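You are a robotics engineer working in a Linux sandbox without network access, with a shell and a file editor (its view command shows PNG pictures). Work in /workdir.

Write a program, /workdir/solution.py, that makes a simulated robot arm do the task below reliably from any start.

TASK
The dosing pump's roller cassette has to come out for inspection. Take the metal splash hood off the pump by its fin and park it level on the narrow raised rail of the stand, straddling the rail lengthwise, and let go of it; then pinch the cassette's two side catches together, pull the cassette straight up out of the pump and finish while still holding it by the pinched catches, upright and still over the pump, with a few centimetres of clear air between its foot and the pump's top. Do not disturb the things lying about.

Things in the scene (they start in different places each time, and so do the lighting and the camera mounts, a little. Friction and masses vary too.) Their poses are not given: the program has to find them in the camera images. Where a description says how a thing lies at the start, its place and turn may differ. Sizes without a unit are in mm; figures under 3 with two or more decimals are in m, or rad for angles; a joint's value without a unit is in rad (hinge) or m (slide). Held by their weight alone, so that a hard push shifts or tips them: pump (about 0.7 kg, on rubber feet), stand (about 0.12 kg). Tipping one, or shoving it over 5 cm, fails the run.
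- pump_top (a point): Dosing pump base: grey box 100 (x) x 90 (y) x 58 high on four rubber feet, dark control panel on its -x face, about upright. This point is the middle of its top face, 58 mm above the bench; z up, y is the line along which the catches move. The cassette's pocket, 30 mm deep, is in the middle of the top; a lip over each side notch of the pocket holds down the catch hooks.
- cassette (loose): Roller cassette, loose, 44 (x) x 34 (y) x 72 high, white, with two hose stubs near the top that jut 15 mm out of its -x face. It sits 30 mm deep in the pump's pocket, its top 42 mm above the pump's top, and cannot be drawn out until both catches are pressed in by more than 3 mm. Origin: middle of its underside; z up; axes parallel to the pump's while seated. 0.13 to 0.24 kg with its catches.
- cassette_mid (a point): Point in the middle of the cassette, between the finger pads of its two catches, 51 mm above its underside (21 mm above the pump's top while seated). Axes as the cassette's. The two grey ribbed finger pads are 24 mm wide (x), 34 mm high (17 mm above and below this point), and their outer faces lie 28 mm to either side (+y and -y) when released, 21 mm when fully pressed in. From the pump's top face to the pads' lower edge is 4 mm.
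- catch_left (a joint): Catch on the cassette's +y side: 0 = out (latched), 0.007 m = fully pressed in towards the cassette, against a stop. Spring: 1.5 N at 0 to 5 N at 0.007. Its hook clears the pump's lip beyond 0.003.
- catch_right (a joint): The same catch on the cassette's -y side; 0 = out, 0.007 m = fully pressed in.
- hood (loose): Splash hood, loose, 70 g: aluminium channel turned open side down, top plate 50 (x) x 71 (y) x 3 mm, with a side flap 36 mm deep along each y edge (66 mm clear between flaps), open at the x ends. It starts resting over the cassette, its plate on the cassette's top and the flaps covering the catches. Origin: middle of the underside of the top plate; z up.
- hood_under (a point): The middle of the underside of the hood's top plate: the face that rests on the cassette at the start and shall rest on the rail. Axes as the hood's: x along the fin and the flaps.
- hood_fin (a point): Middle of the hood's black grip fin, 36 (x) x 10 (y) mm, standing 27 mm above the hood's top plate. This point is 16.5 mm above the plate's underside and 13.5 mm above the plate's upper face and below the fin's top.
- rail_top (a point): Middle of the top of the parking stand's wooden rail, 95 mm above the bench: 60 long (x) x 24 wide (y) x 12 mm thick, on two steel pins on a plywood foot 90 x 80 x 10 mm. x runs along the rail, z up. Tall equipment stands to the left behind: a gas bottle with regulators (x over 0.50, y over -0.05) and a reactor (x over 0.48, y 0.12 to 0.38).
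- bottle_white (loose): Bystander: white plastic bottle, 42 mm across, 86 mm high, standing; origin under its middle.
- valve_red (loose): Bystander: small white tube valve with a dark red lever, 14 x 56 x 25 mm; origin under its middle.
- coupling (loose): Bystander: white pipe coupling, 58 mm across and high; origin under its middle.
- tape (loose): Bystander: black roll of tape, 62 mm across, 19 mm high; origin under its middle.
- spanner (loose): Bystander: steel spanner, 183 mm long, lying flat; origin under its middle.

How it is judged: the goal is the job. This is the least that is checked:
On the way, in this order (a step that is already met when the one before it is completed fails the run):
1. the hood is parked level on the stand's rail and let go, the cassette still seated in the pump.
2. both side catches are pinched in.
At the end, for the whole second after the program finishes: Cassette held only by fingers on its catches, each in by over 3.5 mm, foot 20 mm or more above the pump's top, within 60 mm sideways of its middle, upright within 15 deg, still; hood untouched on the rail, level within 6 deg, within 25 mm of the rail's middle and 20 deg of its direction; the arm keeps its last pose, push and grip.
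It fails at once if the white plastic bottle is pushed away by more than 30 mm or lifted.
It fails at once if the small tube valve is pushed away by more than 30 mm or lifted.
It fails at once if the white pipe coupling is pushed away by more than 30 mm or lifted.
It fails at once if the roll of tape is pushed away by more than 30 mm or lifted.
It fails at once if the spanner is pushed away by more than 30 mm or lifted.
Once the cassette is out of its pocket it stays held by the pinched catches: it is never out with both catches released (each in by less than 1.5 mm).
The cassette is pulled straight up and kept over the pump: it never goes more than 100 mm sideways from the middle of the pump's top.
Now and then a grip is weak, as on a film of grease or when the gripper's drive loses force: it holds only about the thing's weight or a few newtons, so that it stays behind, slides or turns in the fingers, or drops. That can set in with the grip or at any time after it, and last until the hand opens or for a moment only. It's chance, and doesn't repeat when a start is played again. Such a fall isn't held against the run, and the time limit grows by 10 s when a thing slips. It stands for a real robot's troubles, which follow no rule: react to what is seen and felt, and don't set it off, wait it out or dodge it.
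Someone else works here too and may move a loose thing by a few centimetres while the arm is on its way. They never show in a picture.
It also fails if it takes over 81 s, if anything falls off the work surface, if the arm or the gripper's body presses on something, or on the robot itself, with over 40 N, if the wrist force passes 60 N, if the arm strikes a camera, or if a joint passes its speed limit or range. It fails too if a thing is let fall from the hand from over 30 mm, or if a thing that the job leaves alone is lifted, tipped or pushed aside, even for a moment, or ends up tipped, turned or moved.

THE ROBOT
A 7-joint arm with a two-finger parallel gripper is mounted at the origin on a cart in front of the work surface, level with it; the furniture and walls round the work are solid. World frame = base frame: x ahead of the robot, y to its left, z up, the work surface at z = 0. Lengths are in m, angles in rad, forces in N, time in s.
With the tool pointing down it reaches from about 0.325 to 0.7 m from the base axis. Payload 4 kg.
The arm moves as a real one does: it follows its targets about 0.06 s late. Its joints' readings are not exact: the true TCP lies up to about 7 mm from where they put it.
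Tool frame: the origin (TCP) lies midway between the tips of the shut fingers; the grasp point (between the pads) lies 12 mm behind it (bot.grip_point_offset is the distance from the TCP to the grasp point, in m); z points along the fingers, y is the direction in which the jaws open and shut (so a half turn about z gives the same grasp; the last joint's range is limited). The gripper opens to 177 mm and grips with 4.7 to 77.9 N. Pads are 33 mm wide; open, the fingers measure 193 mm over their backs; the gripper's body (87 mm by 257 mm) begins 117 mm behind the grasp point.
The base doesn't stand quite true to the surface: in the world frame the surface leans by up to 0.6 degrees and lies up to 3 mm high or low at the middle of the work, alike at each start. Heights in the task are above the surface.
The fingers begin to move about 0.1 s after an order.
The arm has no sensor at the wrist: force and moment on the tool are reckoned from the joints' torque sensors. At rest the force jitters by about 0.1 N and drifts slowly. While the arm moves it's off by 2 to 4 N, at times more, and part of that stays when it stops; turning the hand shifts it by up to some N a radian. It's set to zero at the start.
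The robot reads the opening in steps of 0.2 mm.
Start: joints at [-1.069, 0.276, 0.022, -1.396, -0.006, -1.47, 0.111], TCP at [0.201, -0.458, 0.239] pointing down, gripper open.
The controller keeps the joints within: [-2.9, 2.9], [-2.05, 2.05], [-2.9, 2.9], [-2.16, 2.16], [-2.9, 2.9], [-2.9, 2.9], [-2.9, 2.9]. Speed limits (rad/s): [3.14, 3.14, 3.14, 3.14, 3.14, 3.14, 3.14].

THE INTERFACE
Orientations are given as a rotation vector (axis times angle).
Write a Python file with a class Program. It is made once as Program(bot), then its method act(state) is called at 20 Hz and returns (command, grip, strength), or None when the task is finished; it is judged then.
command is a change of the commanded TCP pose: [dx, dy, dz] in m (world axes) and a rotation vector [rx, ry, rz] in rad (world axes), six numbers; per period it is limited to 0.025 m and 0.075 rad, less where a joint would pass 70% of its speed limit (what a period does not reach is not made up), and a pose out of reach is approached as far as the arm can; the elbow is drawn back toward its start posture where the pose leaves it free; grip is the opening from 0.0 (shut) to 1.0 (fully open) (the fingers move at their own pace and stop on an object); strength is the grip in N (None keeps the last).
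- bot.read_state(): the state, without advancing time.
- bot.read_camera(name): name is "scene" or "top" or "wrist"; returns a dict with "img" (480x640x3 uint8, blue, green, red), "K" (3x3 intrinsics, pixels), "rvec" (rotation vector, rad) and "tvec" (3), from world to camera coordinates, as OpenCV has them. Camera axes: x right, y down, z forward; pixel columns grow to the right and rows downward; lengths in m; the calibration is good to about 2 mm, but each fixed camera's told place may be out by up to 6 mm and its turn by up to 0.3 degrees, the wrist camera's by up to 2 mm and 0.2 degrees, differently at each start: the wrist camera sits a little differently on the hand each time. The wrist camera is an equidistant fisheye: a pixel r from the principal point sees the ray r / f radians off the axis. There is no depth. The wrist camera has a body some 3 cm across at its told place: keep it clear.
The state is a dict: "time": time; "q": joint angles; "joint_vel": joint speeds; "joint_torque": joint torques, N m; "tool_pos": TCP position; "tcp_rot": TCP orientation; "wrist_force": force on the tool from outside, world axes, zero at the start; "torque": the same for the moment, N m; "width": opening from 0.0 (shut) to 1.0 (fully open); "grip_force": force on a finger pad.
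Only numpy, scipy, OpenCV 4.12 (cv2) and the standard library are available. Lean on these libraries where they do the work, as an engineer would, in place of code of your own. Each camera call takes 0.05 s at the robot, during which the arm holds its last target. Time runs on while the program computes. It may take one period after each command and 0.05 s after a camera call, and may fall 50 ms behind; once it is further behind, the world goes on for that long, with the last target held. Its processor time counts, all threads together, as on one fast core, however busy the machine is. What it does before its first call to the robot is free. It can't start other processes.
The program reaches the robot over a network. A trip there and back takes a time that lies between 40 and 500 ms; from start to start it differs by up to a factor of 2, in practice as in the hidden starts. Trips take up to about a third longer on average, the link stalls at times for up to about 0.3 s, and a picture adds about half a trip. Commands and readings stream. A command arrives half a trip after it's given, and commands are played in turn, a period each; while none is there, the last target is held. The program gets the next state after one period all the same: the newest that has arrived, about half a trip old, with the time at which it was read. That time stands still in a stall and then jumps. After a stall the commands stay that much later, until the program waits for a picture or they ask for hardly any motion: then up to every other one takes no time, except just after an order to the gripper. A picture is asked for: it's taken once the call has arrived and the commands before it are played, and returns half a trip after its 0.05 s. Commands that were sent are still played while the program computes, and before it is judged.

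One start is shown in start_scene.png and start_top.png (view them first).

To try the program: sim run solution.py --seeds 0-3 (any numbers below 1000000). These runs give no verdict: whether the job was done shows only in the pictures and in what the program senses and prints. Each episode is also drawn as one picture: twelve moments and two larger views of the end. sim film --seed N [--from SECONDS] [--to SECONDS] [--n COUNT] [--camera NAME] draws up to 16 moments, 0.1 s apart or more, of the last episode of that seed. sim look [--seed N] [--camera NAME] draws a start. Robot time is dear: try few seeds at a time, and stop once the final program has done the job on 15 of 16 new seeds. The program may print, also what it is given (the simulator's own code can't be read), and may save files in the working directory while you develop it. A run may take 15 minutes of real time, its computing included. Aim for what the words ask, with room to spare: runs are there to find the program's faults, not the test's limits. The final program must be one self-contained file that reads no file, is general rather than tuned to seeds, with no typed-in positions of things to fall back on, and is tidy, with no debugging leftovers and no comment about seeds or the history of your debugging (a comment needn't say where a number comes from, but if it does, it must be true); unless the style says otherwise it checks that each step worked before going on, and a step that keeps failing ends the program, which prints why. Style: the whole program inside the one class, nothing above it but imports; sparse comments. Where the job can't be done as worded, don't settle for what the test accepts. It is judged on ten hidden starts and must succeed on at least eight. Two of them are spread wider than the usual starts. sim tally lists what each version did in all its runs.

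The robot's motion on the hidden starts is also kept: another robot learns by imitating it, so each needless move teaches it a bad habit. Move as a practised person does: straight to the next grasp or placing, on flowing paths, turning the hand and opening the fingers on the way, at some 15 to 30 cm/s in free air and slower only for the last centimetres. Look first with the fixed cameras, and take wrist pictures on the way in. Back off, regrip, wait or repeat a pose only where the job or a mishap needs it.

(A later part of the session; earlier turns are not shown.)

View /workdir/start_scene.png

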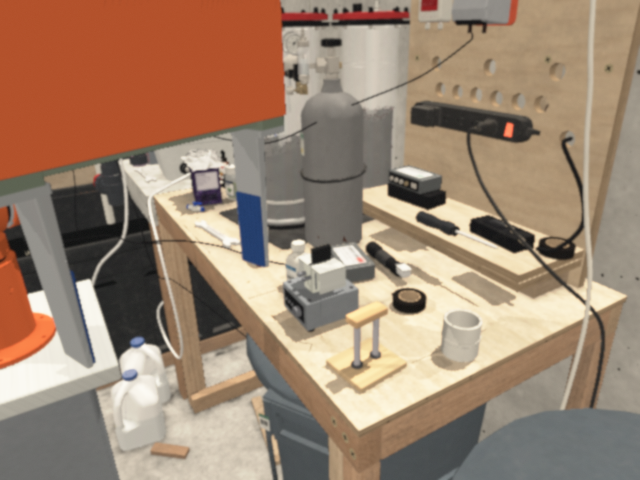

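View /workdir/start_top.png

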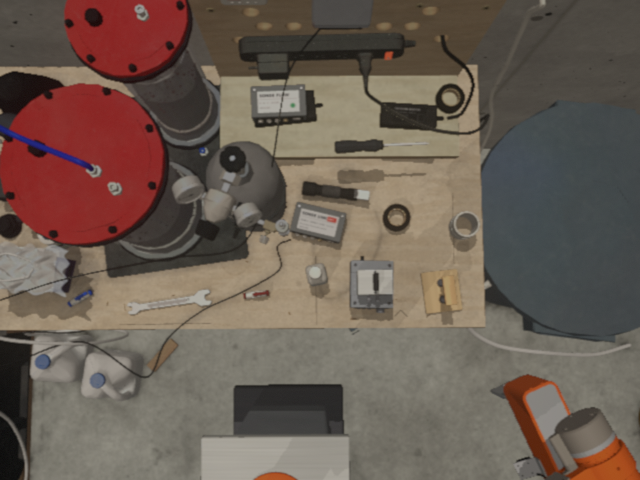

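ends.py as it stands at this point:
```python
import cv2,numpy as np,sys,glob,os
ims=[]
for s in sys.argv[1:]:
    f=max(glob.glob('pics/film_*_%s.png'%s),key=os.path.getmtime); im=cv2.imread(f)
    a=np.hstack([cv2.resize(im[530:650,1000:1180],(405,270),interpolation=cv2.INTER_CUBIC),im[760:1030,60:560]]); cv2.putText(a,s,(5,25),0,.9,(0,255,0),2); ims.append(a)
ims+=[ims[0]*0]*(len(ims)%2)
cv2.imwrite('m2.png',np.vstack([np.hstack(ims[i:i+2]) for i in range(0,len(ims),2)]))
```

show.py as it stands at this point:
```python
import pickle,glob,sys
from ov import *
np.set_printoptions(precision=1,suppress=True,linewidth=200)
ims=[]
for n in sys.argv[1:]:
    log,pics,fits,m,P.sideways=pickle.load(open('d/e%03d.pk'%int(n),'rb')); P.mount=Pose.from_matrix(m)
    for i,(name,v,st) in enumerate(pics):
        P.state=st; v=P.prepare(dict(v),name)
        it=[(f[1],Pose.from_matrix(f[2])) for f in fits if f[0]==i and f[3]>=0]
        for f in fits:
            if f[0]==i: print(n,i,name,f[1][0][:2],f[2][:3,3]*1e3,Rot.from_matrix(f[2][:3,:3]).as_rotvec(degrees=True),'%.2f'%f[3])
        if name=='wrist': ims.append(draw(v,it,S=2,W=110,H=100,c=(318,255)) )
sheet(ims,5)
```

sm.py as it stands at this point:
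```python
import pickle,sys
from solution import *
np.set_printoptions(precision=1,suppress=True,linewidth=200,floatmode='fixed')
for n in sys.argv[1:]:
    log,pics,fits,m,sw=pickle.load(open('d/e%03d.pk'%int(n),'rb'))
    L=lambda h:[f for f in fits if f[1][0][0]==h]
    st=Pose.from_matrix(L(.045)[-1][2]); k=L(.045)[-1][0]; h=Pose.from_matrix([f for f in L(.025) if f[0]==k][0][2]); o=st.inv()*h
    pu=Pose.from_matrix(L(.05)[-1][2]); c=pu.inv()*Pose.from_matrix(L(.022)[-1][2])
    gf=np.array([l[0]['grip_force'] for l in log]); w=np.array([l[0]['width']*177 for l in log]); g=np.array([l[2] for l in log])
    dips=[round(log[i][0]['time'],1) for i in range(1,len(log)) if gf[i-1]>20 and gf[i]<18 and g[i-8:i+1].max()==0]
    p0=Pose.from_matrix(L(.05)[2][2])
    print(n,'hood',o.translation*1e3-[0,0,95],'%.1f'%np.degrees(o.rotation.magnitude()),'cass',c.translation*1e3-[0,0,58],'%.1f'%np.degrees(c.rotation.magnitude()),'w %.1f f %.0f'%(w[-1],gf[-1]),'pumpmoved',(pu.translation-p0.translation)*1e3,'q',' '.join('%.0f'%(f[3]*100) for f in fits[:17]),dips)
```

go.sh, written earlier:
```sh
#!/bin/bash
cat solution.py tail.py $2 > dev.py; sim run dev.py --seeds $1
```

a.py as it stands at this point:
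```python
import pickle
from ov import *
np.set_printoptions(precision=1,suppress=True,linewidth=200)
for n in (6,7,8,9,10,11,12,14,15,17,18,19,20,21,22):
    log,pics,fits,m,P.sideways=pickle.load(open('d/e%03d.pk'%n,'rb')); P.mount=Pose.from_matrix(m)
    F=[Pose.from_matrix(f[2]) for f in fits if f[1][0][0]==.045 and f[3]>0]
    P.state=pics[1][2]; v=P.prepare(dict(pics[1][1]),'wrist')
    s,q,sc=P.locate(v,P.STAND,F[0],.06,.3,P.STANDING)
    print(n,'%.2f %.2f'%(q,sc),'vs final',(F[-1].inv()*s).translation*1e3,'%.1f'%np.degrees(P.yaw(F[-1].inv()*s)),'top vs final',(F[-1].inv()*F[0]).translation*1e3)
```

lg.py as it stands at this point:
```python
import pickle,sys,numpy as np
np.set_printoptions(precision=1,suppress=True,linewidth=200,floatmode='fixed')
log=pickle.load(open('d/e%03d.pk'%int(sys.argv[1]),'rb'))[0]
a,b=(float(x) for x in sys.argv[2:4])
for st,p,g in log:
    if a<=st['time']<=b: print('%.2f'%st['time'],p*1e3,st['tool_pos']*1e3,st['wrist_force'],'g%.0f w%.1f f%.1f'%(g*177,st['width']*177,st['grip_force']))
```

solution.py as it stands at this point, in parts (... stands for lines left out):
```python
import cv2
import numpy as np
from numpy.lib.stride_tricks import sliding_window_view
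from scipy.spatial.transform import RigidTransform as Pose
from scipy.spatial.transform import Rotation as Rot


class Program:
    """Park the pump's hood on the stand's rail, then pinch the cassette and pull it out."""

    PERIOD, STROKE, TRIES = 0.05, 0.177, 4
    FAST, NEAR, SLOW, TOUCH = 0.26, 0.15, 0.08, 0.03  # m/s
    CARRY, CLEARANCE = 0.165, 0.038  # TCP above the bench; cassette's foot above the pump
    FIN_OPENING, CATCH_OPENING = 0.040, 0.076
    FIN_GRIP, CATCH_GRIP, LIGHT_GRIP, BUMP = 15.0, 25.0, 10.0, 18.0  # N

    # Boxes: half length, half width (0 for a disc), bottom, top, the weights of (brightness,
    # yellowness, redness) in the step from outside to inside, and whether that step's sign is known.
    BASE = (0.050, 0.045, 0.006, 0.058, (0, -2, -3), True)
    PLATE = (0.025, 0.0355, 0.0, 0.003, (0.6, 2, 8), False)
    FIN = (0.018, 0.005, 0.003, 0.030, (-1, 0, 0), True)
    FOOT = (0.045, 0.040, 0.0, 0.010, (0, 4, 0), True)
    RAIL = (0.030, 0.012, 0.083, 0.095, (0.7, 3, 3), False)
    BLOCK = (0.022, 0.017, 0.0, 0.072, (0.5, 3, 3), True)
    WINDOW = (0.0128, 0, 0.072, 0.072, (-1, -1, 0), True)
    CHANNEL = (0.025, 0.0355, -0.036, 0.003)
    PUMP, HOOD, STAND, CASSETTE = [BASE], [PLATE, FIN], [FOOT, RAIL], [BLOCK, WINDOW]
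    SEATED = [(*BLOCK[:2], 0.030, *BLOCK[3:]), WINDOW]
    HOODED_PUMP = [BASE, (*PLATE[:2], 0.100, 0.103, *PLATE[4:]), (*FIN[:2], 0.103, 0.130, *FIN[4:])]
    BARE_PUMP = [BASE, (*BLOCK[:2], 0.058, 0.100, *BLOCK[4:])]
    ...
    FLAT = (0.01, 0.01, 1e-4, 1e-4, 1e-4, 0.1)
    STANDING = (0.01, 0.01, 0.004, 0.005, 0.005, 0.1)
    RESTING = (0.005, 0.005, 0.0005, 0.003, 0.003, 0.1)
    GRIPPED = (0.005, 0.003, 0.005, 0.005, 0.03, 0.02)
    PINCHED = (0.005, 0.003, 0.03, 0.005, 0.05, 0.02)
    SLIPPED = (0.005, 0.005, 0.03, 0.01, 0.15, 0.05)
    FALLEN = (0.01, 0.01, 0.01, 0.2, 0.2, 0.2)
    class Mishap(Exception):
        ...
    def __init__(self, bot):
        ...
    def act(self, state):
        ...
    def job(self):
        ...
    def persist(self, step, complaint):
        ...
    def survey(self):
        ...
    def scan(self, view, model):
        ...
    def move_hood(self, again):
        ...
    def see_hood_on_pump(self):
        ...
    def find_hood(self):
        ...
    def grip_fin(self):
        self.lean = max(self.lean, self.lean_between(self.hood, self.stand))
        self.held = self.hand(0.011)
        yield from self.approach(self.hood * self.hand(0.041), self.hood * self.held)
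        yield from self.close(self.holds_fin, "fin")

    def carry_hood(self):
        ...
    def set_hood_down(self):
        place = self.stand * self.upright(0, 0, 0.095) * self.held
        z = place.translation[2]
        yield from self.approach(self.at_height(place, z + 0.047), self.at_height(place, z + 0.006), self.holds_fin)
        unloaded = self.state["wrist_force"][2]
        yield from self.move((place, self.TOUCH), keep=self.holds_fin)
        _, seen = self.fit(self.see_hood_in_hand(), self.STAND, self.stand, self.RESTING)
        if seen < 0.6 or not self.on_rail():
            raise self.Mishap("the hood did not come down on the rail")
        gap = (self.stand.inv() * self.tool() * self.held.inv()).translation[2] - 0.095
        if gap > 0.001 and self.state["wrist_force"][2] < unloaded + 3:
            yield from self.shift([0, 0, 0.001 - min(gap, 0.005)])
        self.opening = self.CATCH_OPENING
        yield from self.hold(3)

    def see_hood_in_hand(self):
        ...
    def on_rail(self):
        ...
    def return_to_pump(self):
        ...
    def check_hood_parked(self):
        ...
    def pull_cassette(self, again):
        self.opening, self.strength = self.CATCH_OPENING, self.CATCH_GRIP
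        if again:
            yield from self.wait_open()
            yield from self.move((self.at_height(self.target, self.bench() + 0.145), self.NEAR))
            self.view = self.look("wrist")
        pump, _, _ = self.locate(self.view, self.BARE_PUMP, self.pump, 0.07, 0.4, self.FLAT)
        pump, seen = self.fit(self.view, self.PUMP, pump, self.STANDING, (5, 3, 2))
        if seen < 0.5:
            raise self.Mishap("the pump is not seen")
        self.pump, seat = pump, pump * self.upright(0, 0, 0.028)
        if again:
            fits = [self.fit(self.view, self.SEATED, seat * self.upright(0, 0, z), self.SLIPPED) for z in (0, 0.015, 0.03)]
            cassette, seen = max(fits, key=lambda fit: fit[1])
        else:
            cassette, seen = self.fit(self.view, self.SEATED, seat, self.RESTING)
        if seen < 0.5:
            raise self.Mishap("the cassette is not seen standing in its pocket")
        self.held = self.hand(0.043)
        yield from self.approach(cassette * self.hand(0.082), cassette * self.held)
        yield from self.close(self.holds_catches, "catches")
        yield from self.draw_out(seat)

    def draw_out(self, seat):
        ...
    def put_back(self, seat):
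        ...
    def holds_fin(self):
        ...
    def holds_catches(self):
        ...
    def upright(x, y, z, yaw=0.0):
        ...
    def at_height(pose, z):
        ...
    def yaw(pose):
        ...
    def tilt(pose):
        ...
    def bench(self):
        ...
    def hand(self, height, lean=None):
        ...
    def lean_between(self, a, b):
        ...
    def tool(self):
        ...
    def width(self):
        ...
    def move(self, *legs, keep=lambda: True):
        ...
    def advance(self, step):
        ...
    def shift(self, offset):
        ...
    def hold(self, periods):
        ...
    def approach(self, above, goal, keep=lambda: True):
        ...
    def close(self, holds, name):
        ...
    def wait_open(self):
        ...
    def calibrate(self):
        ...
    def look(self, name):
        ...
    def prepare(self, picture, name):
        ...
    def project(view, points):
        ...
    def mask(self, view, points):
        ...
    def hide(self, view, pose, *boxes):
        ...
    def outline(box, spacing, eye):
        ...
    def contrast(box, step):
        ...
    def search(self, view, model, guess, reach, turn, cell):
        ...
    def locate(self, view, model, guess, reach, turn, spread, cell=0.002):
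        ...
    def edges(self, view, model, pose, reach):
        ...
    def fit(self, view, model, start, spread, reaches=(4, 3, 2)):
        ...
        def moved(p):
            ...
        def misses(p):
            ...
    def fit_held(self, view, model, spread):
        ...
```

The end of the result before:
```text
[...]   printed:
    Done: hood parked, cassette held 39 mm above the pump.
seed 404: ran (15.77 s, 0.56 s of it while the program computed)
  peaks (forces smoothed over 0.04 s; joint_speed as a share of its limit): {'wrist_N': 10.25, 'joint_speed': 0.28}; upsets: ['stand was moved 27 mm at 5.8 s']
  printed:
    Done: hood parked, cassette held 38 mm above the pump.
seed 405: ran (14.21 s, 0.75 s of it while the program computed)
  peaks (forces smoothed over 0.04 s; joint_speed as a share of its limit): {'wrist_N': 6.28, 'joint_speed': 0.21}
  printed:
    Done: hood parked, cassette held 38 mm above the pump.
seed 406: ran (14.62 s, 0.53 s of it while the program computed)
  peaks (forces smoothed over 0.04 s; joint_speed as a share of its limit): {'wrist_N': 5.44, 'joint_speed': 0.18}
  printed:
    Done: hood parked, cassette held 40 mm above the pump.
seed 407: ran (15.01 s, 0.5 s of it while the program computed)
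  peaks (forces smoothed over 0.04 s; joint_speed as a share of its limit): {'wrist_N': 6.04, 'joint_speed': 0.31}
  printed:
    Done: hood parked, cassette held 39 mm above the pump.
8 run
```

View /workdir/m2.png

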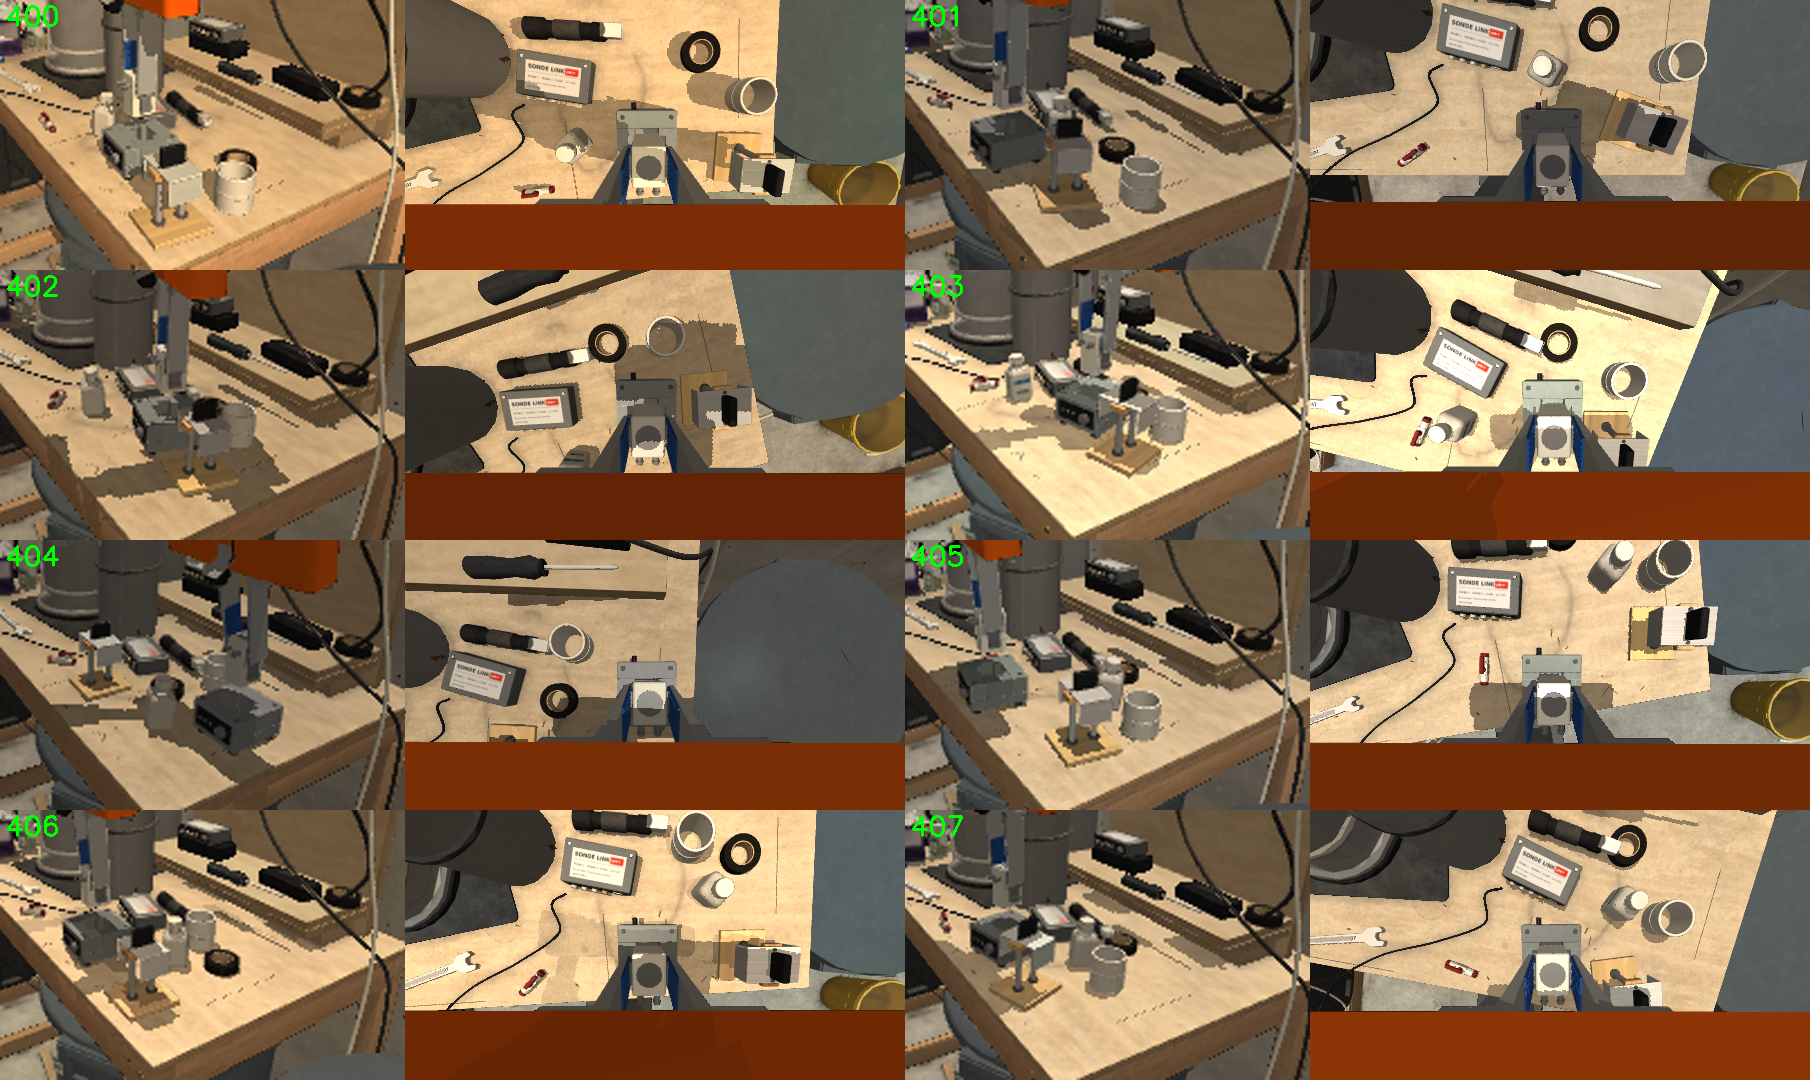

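```bash
cd /workdir; t(){ (echo "PLAN=$2"; cat inj.py) > x_$1.py; ./go.sh $1 x_$1.py | grep -v drawn; }
t 132 "{'carry':(19,'drop'),'pull':(2,'drop')}"; t 120 "{'carry':(5,'drop'),'pull':(18,'ajar')}"; python3 ends.py 132 120
```

View /workdir/m2.png

```text
seed 132: ran (27.63 s, 1.23 s of it while the program computed)
  peaks (forces smoothed over 0.04 s; joint_speed as a share of its limit): {'wrist_N': 9.3, 'joint_speed': 0.28}
  printed:
    Mishap: the hood slipped out of the fingers
    Mishap: the grip on the catches did not hold
    Done: hood parked, cassette held 38 mm above the pump.
    saved 24 lean 0.05 q4 -1.81 twwwwwwwwwwww
1 run
seed 120: ran (23.81 s, 1.81 s of it while the program computed)
  peaks (forces smoothed over 0.04 s; joint_speed as a share of its limit): {'wrist_N': 11.31, 'joint_speed': 0.35}
  printed:
    Mishap: the hood slipped out of the fingers
    Mishap: the hood is not seen on the rail
    Stopped: the hood is not lying fin up anywhere near where it was lost
    saved 25 lean 0.22 q4 -1.93 twwwwwwwtswwww
1 run
```

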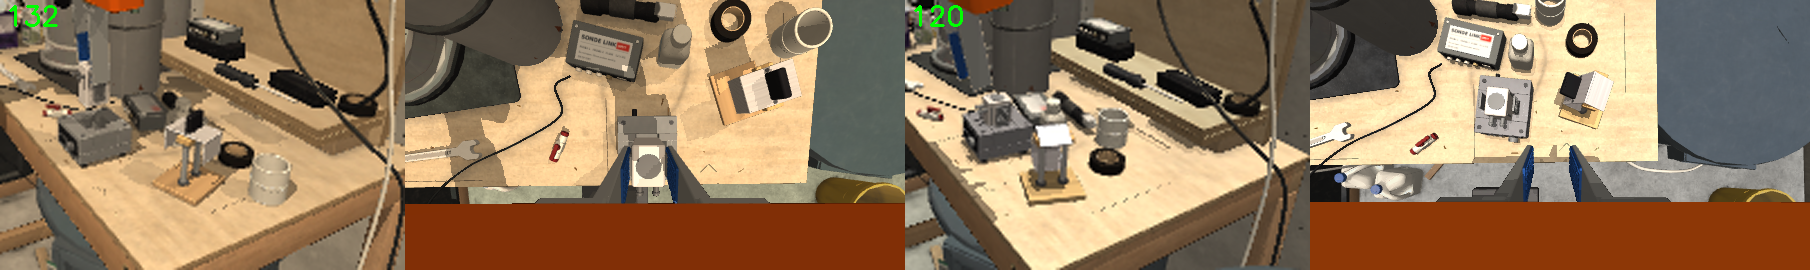

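```bash
cd /workdir; python3 show.py 25 | grep -v ' 0\.[0-2].$'; python3 lg.py 25 11.5 15.5 | awk 'NR%2'; sim film --seed 120 --from 12.6 --to 15.6 --n 16 --camera wrist
```

View /workdir/m.png

```text
25 0 top (0.05, 0.045) [ 483.6 -168.7    0. ] [ 0.  -0.  -7.1] 0.81
25 0 top (0.045, 0.04) [ 501.2 -319.6   -0. ] [  0.    0.  -19.2] 0.78
25 1 wrist (0.05, 0.045) [ 491.8 -156.7   -0. ] [-0.  -0.  -6.3] 0.48
25 1 wrist (0.05, 0.045) [ 492.3 -157.    -4.3] [ 0.  0. -6.] 0.89
25 1 wrist (0.025, 0.0355) [ 491.  -159.2   95.6] [ 0.1 -0.  -8. ] 0.83
25 1 wrist (0.025, 0.0355) [ 490.9 -159.2   95.3] [ 0.2 -0.  -8. ] 0.90
25 1 wrist (0.025, 0.0355) [ 491.  -159.2   95.5] [ 0.3 -0.1 -8. ] 0.89
25 1 wrist (0.045, 0.04) [ 510.3 -311.    -7.1] [  0.1  -0.1 -19.3] 0.83
25 2 wrist (0.025, 0.0355) [ 662.2 -243.4   94.4] [  3.2   9.8 -94.6] 0.41
25 2 wrist (0.025, 0.0355) [ 633.8 -283.4   24.2] [  1.8   2.9 -38.1] 0.49
25 3 wrist (0.025, 0.0355) [ 491.4 -161.1   95.4] [ 2.  -0.2 -6. ] 0.98
25 3 wrist (0.025, 0.0355) [ 500.7 -159.2   39.2] [  4.7 -13.6  -5.8] 0.54
25 4 wrist (0.025, 0.0355) [ 491.3 -161.2   94.3] [ 0.  -0.1 -6. ] 0.96
25 4 wrist (0.025, 0.0355) [ 616.9 -267.7   29.2] [-5.9 -2.7  0.1] 0.40
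25 5 wrist (0.025, 0.0355) [ 527.4 -264.   154.1] [  0.   -0.6 -19.5] 0.97
25 5 wrist (0.045, 0.04) [ 510.3 -310.5   -6.8] [  0.4  -0.2 -19.1] 0.94
25 6 wrist (0.025, 0.0355) [ 509.4 -311.3   90.9] [  0.4  -0.4 -19.5] 0.97
25 6 wrist (0.045, 0.04) [ 509.5 -310.9   -6.7] [  0.4  -0.3 -18.9] 0.93
25 7 wrist (0.025, 0.0355) [ 512.5 -295.6   88.2] [ -0.    0.  -18.3] 0.58
25 8 top (0.025, 0.0355) [ 502.3 -305.6   88.2] [ -0.   -0.  -14.3] 0.58
25 9 scene (0.025, 0.0355) [ 506.1 -306.    88.2] [ -0.   -0.  -24.9] 0.60
25 10 wrist (0.025, 0.0355) [ 521.4 -267.7   91.5] [ -7.7  -4.8 -16.8] 0.63
25 10 wrist (0.025, 0.0355) [ 624.8 -306.8   21.4] [ 1.6  8.2 17.4] 0.37
25 11 wrist (0.025, 0.0355) [ 581.2 -289.3   88.4] [-0.  -6.1 17.4] 0.32
25 11 wrist (0.025, 0.0355) [ 595.2 -170.8   38.4] [ -3.1   0.8 -10.8] 0.55
25 12 wrist (0.025, 0.0355) [ 603.1 -311.4   73. ] [  0.8 -13.2 -49.2] 0.33
25 12 wrist (0.025, 0.0355) [ 622.4 -296.5   31.9] [  8.3   0.2 -40.9] 0.44
25 13 wrist (0.025, 0.0355) [ 606.6 -295.6   68. ] [-1.2  0.4 74. ] 0.42
25 13 wrist (0.025, 0.0355) [ 605.  -281.    22.1] [-5.3 -6.6 29.7] 0.48
11.53 [ 526.6 -263.4  160.5] [ 508.3 -204.1  165.1] [-1.2  1.4  0.1] g0 w9.9 f15.0
11.62 [ 526.7 -264.1  160.4] [ 515.4 -225.1  164.3] [ 0.4 -2.0 -0.3] g0 w9.9 f15.0
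12.21 [ 525.5 -267.2  159.3] [ 526.7 -263.1  162.4] [-0.3 -0.7  0.3] g0 w9.9 f15.0
12.28 [ 522.2 -275.8  156.3] [ 526.5 -263.4  162.3] [-0.5 -0.1 -0.7] g0 w9.9 f15.0
12.39 [ 517.8 -287.4  152.2] [ 526.5 -263.6  162.1] [-0.5 -0.0 -0.8] g0 w9.9 f15.0
12.50 [ 513.4 -299.0  148.0] [ 526.0 -264.8  161.7] [-1.2 -0.5  0.5] g0 w9.9 f15.0
12.58 [ 510.1 -307.6  142.9] [ 523.4 -269.6  160.0] [0.3 0.5 1.2] g0 w9.9 f15.0
12.70 [ 508.9 -310.8  136.3] [ 518.8 -281.6  155.6] [ 1.5 -0.3  0.4] g0 w9.9 f15.0
12.72 [ 508.8 -311.0  128.9] [ 517.6 -284.7  154.6] [-1.1 -2.2 -2.3] g0 w9.9 f15.0
12.90 [ 508.8 -311.0  121.5] [ 509.7 -305.3  146.9] [1.7 0.2 0.7] g0 w9.9 f15.0
13.00 [ 508.8 -311.0  114.0] [ 505.7 -313.3  144.5] [-0.9 -0.2 -0.2] g0 w9.9 f15.0
13.08 [ 508.8 -311.0  107.3] [ 509.7 -312.5  143.2] [-1.6 -1.4  0.8] g0 w9.9 f15.0
13.18 [ 508.8 -311.0  103.6] [ 512.1 -309.4  136.5] [ 0.8 -1.5 -0.8] g0 w9.9 f15.0
13.30 [ 508.8 -311.0  102.8] [ 510.2 -310.1  126.2] [ 0.1 -1.6 -0.6] g0 w9.9 f15.0
13.40 [ 508.8 -311.0  102.8] [ 509.6 -310.3  118.4] [-3.0 -1.1 -0.7] g0 w9.9 f15.0
13.49 [ 508.8 -311.0  102.6] [ 509.1 -310.5  111.6] [-1.8 -3.3 -0.0] g0 w9.9 f15.0
13.58 [ 508.8 -311.0  100.6] [ 508.7 -310.6  106.5] [-1.5 -0.0 -0.5] g0 w9.9 f15.0
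13.69 [ 508.8 -311.0   97.8] [ 508.6 -310.8  104.4] [-0.5 -1.9 -1.5] g0 w9.9 f15.0
13.80 [ 508.8 -311.0   96.8] [ 508.7 -310.8  104.3] [-0.2 -1.7 -1.0] g0 w9.9 f15.0
14.39 [ 508.8 -311.0   96.8] [ 508.5 -311.6   99.0] [ 0.6 -0.3  2.4] g0 w9.9 f15.0
14.48 [ 508.8 -311.0   96.8] [ 508.5 -311.6   99.0] [ 0.9 -0.4  3.2] g76 w9.9 f15.0
14.57 [ 508.8 -311.0   97.1] [ 508.5 -311.7   99.0] [ 1.0 -0.8  3.5] g76 w9.9 f15.0
14.69 [ 508.9 -311.1  100.6] [ 508.9 -312.1   98.9] [-2.0  0.3 11.8] g76 w9.9 f15.0
14.80 [ 509.0 -311.2  110.3] [ 508.7 -312.1   98.0] [-1.5 -0.8  7.6] g76 w12.1 f5.5
14.89 [ 509.3 -311.3  123.3] [ 508.4 -313.4   98.1] [-1.1 -2.3  4.3] g76 w26.8 f2.4
14.99 [ 509.2 -308.9  135.1] [ 506.9 -315.4   98.0] [-1.0 -1.9  2.9] g76 w46.3 f0.4
15.09 [ 507.9 -296.1  140.6] [ 506.2 -312.3  100.8] [ 0.1 -0.9 -2.1] g76 w66.1 f0.0
15.19 [ 505.3 -272.9  140.0] [ 506.1 -309.9  112.1] [ 0.6 -0.0 -0.1] g76 w74.7 f0.0
15.29 [ 502.4 -247.1  137.9] [ 507.4 -310.6  127.4] [ 0.5 -1.7  0.3] g76 w75.8 f0.0
15.38 [ 499.5 -221.4  135.8] [ 506.8 -308.6  138.3] [ 1.5 -3.5  0.4] g76 w76.0 f0.0
15.47 [ 496.7 -195.6  133.7] [ 503.9 -298.8  142.9] [-3.2 -3.8  1.7] g76 w76.0 f0.0
picture: /workdir/pics/part_2_120.png
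```

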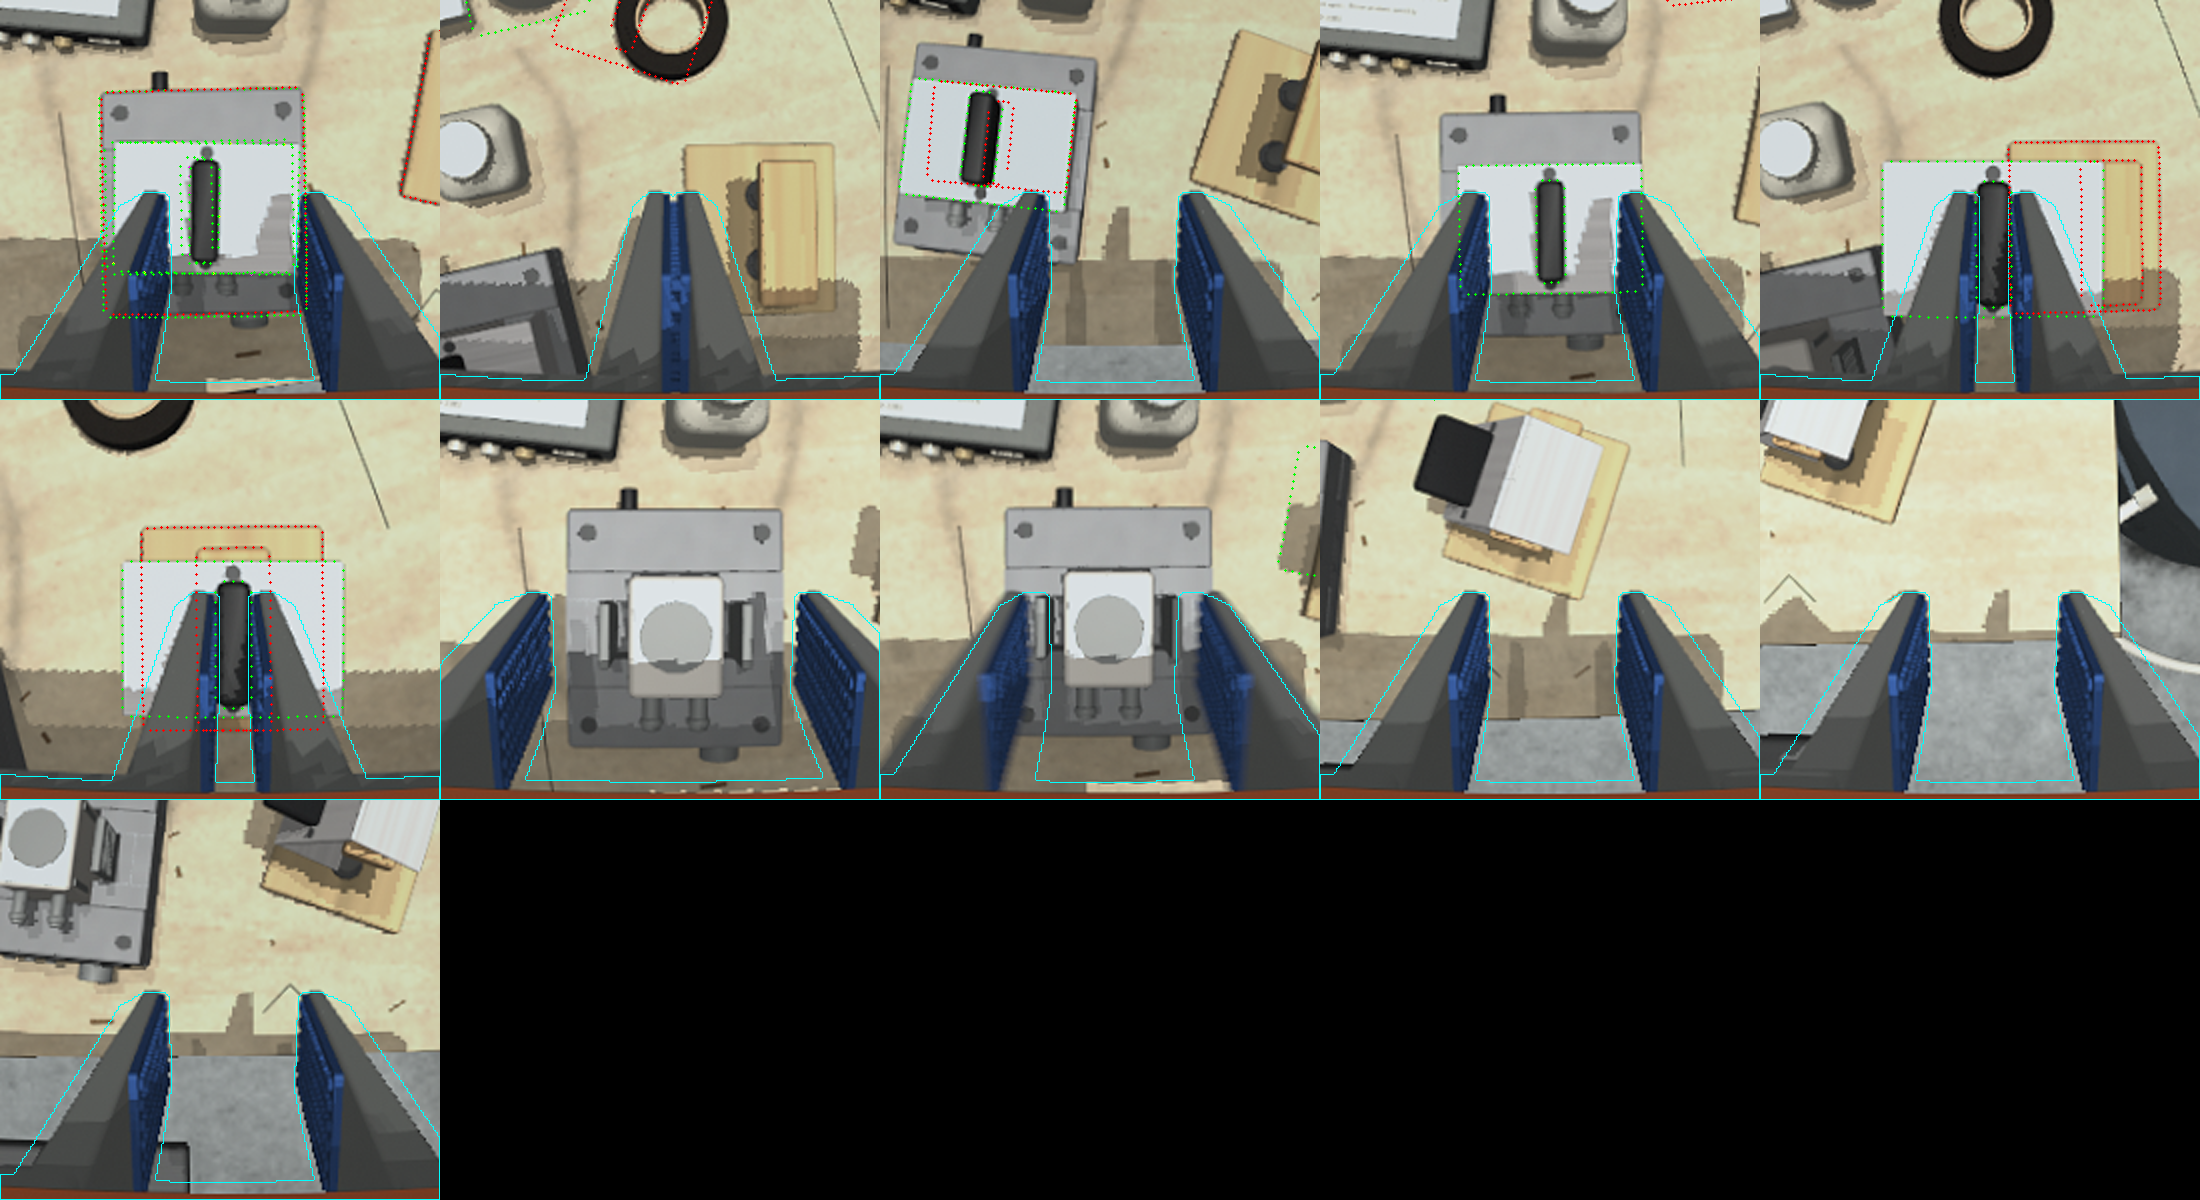

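```bash
cd /workdir; python3 - <<'E'
s=open('solution.py').read()
def rep(a,b):
    global s
    assert s.count(a)==1,(a,s.count(a)); s=s.replace(a,b)
rep("self.held = self.hand(0.011)\n","self.held = self.hand(0.012 + 0.014 * self.lean)  # a leaning fingertip's corner dips\n")
rep("self.held = self.hand(0.043)\n","self.held = self.hand(0.043 + 0.008 * self.lean)\n")
rep('''        if gap > 0.001 and self.state["wrist_force"][2] < unloaded + 3:
            yield from self.shift([0, 0, 0.001 - min(gap, 0.005)])
        self.opening = self.CATCH_OPENING
        yield from self.hold(3)
''','''        if gap > 0.0025 and self.state["wrist_force"][2] < unloaded + 2:
            yield from self.shift([0, 0, 0.002 - min(gap, 0.006)])
        self.opening = self.CATCH_OPENING
        yield from self.hold(1)
''')
rep("CARRY, CLEARANCE = 0.165, 0.038  # TCP above the bench; cassette's foot above the pump","CARRY, CLEARANCE = 0.167, 0.038  # TCP above the bench; cassette's foot above the pump")
open('solution.py','w').write(s)
E
t(){ (echo "PLAN=$2"; cat inj.py) > x_$1.py; ./go.sh $1 x_$1.py | grep -v drawn; }
t 120 "{'carry':(5,'drop'),'pull':(18,'ajar')}"; ./go.sh 113,134 | grep -v drawn; python3 ends.py 120 113 134; python3 sm.py 26 27 28
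cat > a.py <<'E'
import pickle,numpy as np
np.set_printoptions(precision=1,suppress=True,floatmode='fixed')
for n in (26,27,28):
    log=pickle.load(open('d/e%03d.pk'%n,'rb'))[0]
    i=[k for k in range(len(log)) if log[k][2]*177>70 and log[k][0]['width']*177<11 and k>50][0]; print(n)
    for st,p,g in log[i:i+14]: print('%.2f'%st['time'],st['tool_pos']*1e3,st['wrist_force'],'w%.1f f%.1f'%(st['width']*177,st['grip_force']))
E
python3 a.py
```

View /workdir/m2.png

```text
seed 120: ran (26.54 s, 1.18 s of it while the program computed)
  peaks (forces smoothed over 0.04 s; joint_speed as a share of its limit): {'wrist_N': 5.64, 'joint_speed': 0.33}
  printed:
    Mishap: the hood slipped out of the fingers
    Mishap: the grip on the catches did not hold
    Mishap: the cassette is not seen standing in its pocket
    Mishap: the cassette is not seen standing in its pocket
    Mishap: the cassette is not seen standing in its pocket
    saved 26 lean 0.22 q4 -1.92 twwwwwwwwwww
1 run
seed 113: ran (15.26 s, 0.25 s of it while the program computed)
  peaks (forces smoothed over 0.04 s; joint_speed as a share of its limit): {'wrist_N': 8.71, 'joint_speed': 0.43}
  printed:
    Done: hood parked, cassette held 39 mm above the pump.
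    saved 27 lean 0.20 q4 -2.02 twwwww
seed 134: ran (16.09 s, 0.47 s of it while the program computed)
  peaks (forces smoothed over 0.04 s; joint_speed as a share of its limit): {'wrist_N': 8.07, 'joint_speed': 0.28}; upsets: ['stand was moved 31 mm at 3.3 s']
  printed:
    Mishap: the stand is not where it was
    Done: hood parked, cassette held 38 mm above the pump.
    saved 28 lean 0.20 q4 -2.01 twwswwww
2 run
26 hood [0.3 0.3 1.9] 0.6 cass [ -2.0  -0.0 -21.9] 4.0 w 76.0 f 0 pumpmoved [-0.2 -0.5  0.3] q 81 78 48 89 90 93 91 82 40 48 99 49 96 39 94 86 97 [19.7]
27 hood [ 1.4 -0.9  2.2] 0.4 cass [-1.1  0.0 39.3] 0.2 w 38.7 f 25 pumpmoved [ 0.5  0.3 -2.2] q 88 90 64 93 99 100 100 89 100 99 100 74 75 95 94 98 99 []
28 hood [ 2.2 -0.6  2.2] 0.5 cass [-0.7  0.9 37.6] 0.2 w 38.9 f 25 pumpmoved [-0.3 -0.5 -0.8] q 83 94 51 92 86 86 85 85 81 39 57 97 62 96 89 81 96 []
26
14.07 [ 508.4 -310.8  110.2] [ 0.1 -1.4  0.8] w9.9 f15.0
14.65 [ 508.3 -311.3  104.8] [ 0.4 -1.4 -0.1] w9.9 f15.0
14.69 [ 508.2 -311.3  104.8] [ 0.2 -1.6  0.0] w9.9 f15.0
14.72 [ 508.3 -311.3  104.8] [ 0.2 -1.4  0.0] w9.9 f15.0
14.80 [ 508.2 -311.3  104.8] [-0.0 -1.6 -0.4] w9.9 f15.0
14.83 [ 508.3 -311.3  104.8] [-0.0 -1.5 -0.5] w9.9 f15.0
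14.89 [ 508.2 -311.3  104.8] [-0.3 -1.5 -0.7] w9.9 f15.0
14.95 [ 508.3 -311.3  104.8] [-0.3 -1.3  0.0] w11.4 f0.0
14.99 [ 508.4 -311.3  104.8] [-0.5 -0.9  0.5] w16.7 f0.0
15.04 [ 508.4 -311.3  104.8] [-0.5 -1.6  0.0] w25.3 f0.0
15.09 [ 508.4 -311.5  106.4] [-0.5 -0.6 -2.5] w34.7 f0.0
15.14 [ 508.5 -311.9  110.7] [ 0.1 -0.7 -1.8] w44.6 f0.0
15.19 [ 508.1 -312.1  116.7] [ 0.6 -0.6 -0.0] w54.5 f0.0
15.25 [ 507.8 -311.8  124.9] [-1.7 -2.1  0.0] w66.1 f0.0
27
8.03 [506.8 -92.3 117.0] [-4.7  3.6 -0.6] w9.9 f15.0
8.48 [509.1 -92.0 114.0] [-3.3  2.1  0.8] w9.9 f15.0
8.53 [509.1 -92.0 114.0] [-3.4  1.9  0.9] w9.9 f15.0
8.59 [509.1 -92.0 114.0] [-3.3  2.1  1.2] w9.9 f15.0
8.63 [509.1 -91.9 114.0] [-3.2  1.8  1.1] w9.9 f15.0
8.69 [508.8 -92.0 113.8] [-3.5  0.7  1.4] w9.9 f15.0
8.73 [508.7 -92.0 113.7] [-3.3  0.9  1.5] w9.9 f15.0
8.78 [508.5 -92.0 113.6] [-3.4  1.5  1.3] w11.4 f0.0
8.83 [508.2 -91.9 113.7] [-3.4  1.8  0.9] w19.3 f0.0
8.88 [507.4 -91.8 113.5] [-1.1  1.2  0.9] w26.8 f0.0
8.93 [505.9 -91.7 114.9] [-5.1  3.6 -0.1] w36.3 f0.0
8.99 [506.0 -91.7 120.4] [-2.6  1.6  0.0] w49.6 f0.0
9.03 [506.0 -91.7 125.4] [-2.2  2.5 -0.1] w57.8 f0.0
9.08 [506.2 -91.7 132.1] [-3.5  0.3  1.3] w67.7 f0.0
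28
9.14 [ 457.5 -147.0  110.4] [1.6 2.4 0.4] w9.9 f15.0
9.59 [ 459.4 -147.2  107.7] [2.2 1.9 5.9] w9.9 f15.0
9.64 [ 459.4 -147.2  107.7] [2.3 1.9 5.8] w9.9 f15.0
9.67 [ 459.4 -147.2  107.7] [2.3 1.9 5.9] w9.9 f15.0
9.74 [ 459.4 -147.2  107.7] [2.3 2.0 5.9] w9.9 f15.0
9.78 [ 459.4 -147.2  107.7] [2.4 1.9 5.9] w9.9 f15.0
9.84 [ 459.4 -147.2  107.7] [2.3 1.9 6.1] w9.9 f15.0
9.87 [ 459.4 -147.2  107.7] [4.2 0.6 1.3] w10.1 f0.0
9.93 [ 458.8 -146.8  107.1] [4.2 1.8 0.7] w18.0 f0.0
9.98 [ 458.1 -146.6  107.0] [3.6 1.2 1.0] w26.8 f0.0
10.01 [ 456.7 -146.2  106.8] [ 2.7  0.2 -1.5] w31.6 f0.0
10.08 [ 455.5 -145.9  111.5] [ 3.4  0.8 -1.6] w46.3 f0.0
10.12 [ 456.2 -145.9  116.6] [1.5 1.5 2.1] w54.5 f0.0
10.18 [ 457.2 -145.4  124.7] [ 0.4  3.1 -1.2] w66.1 f0.0
```

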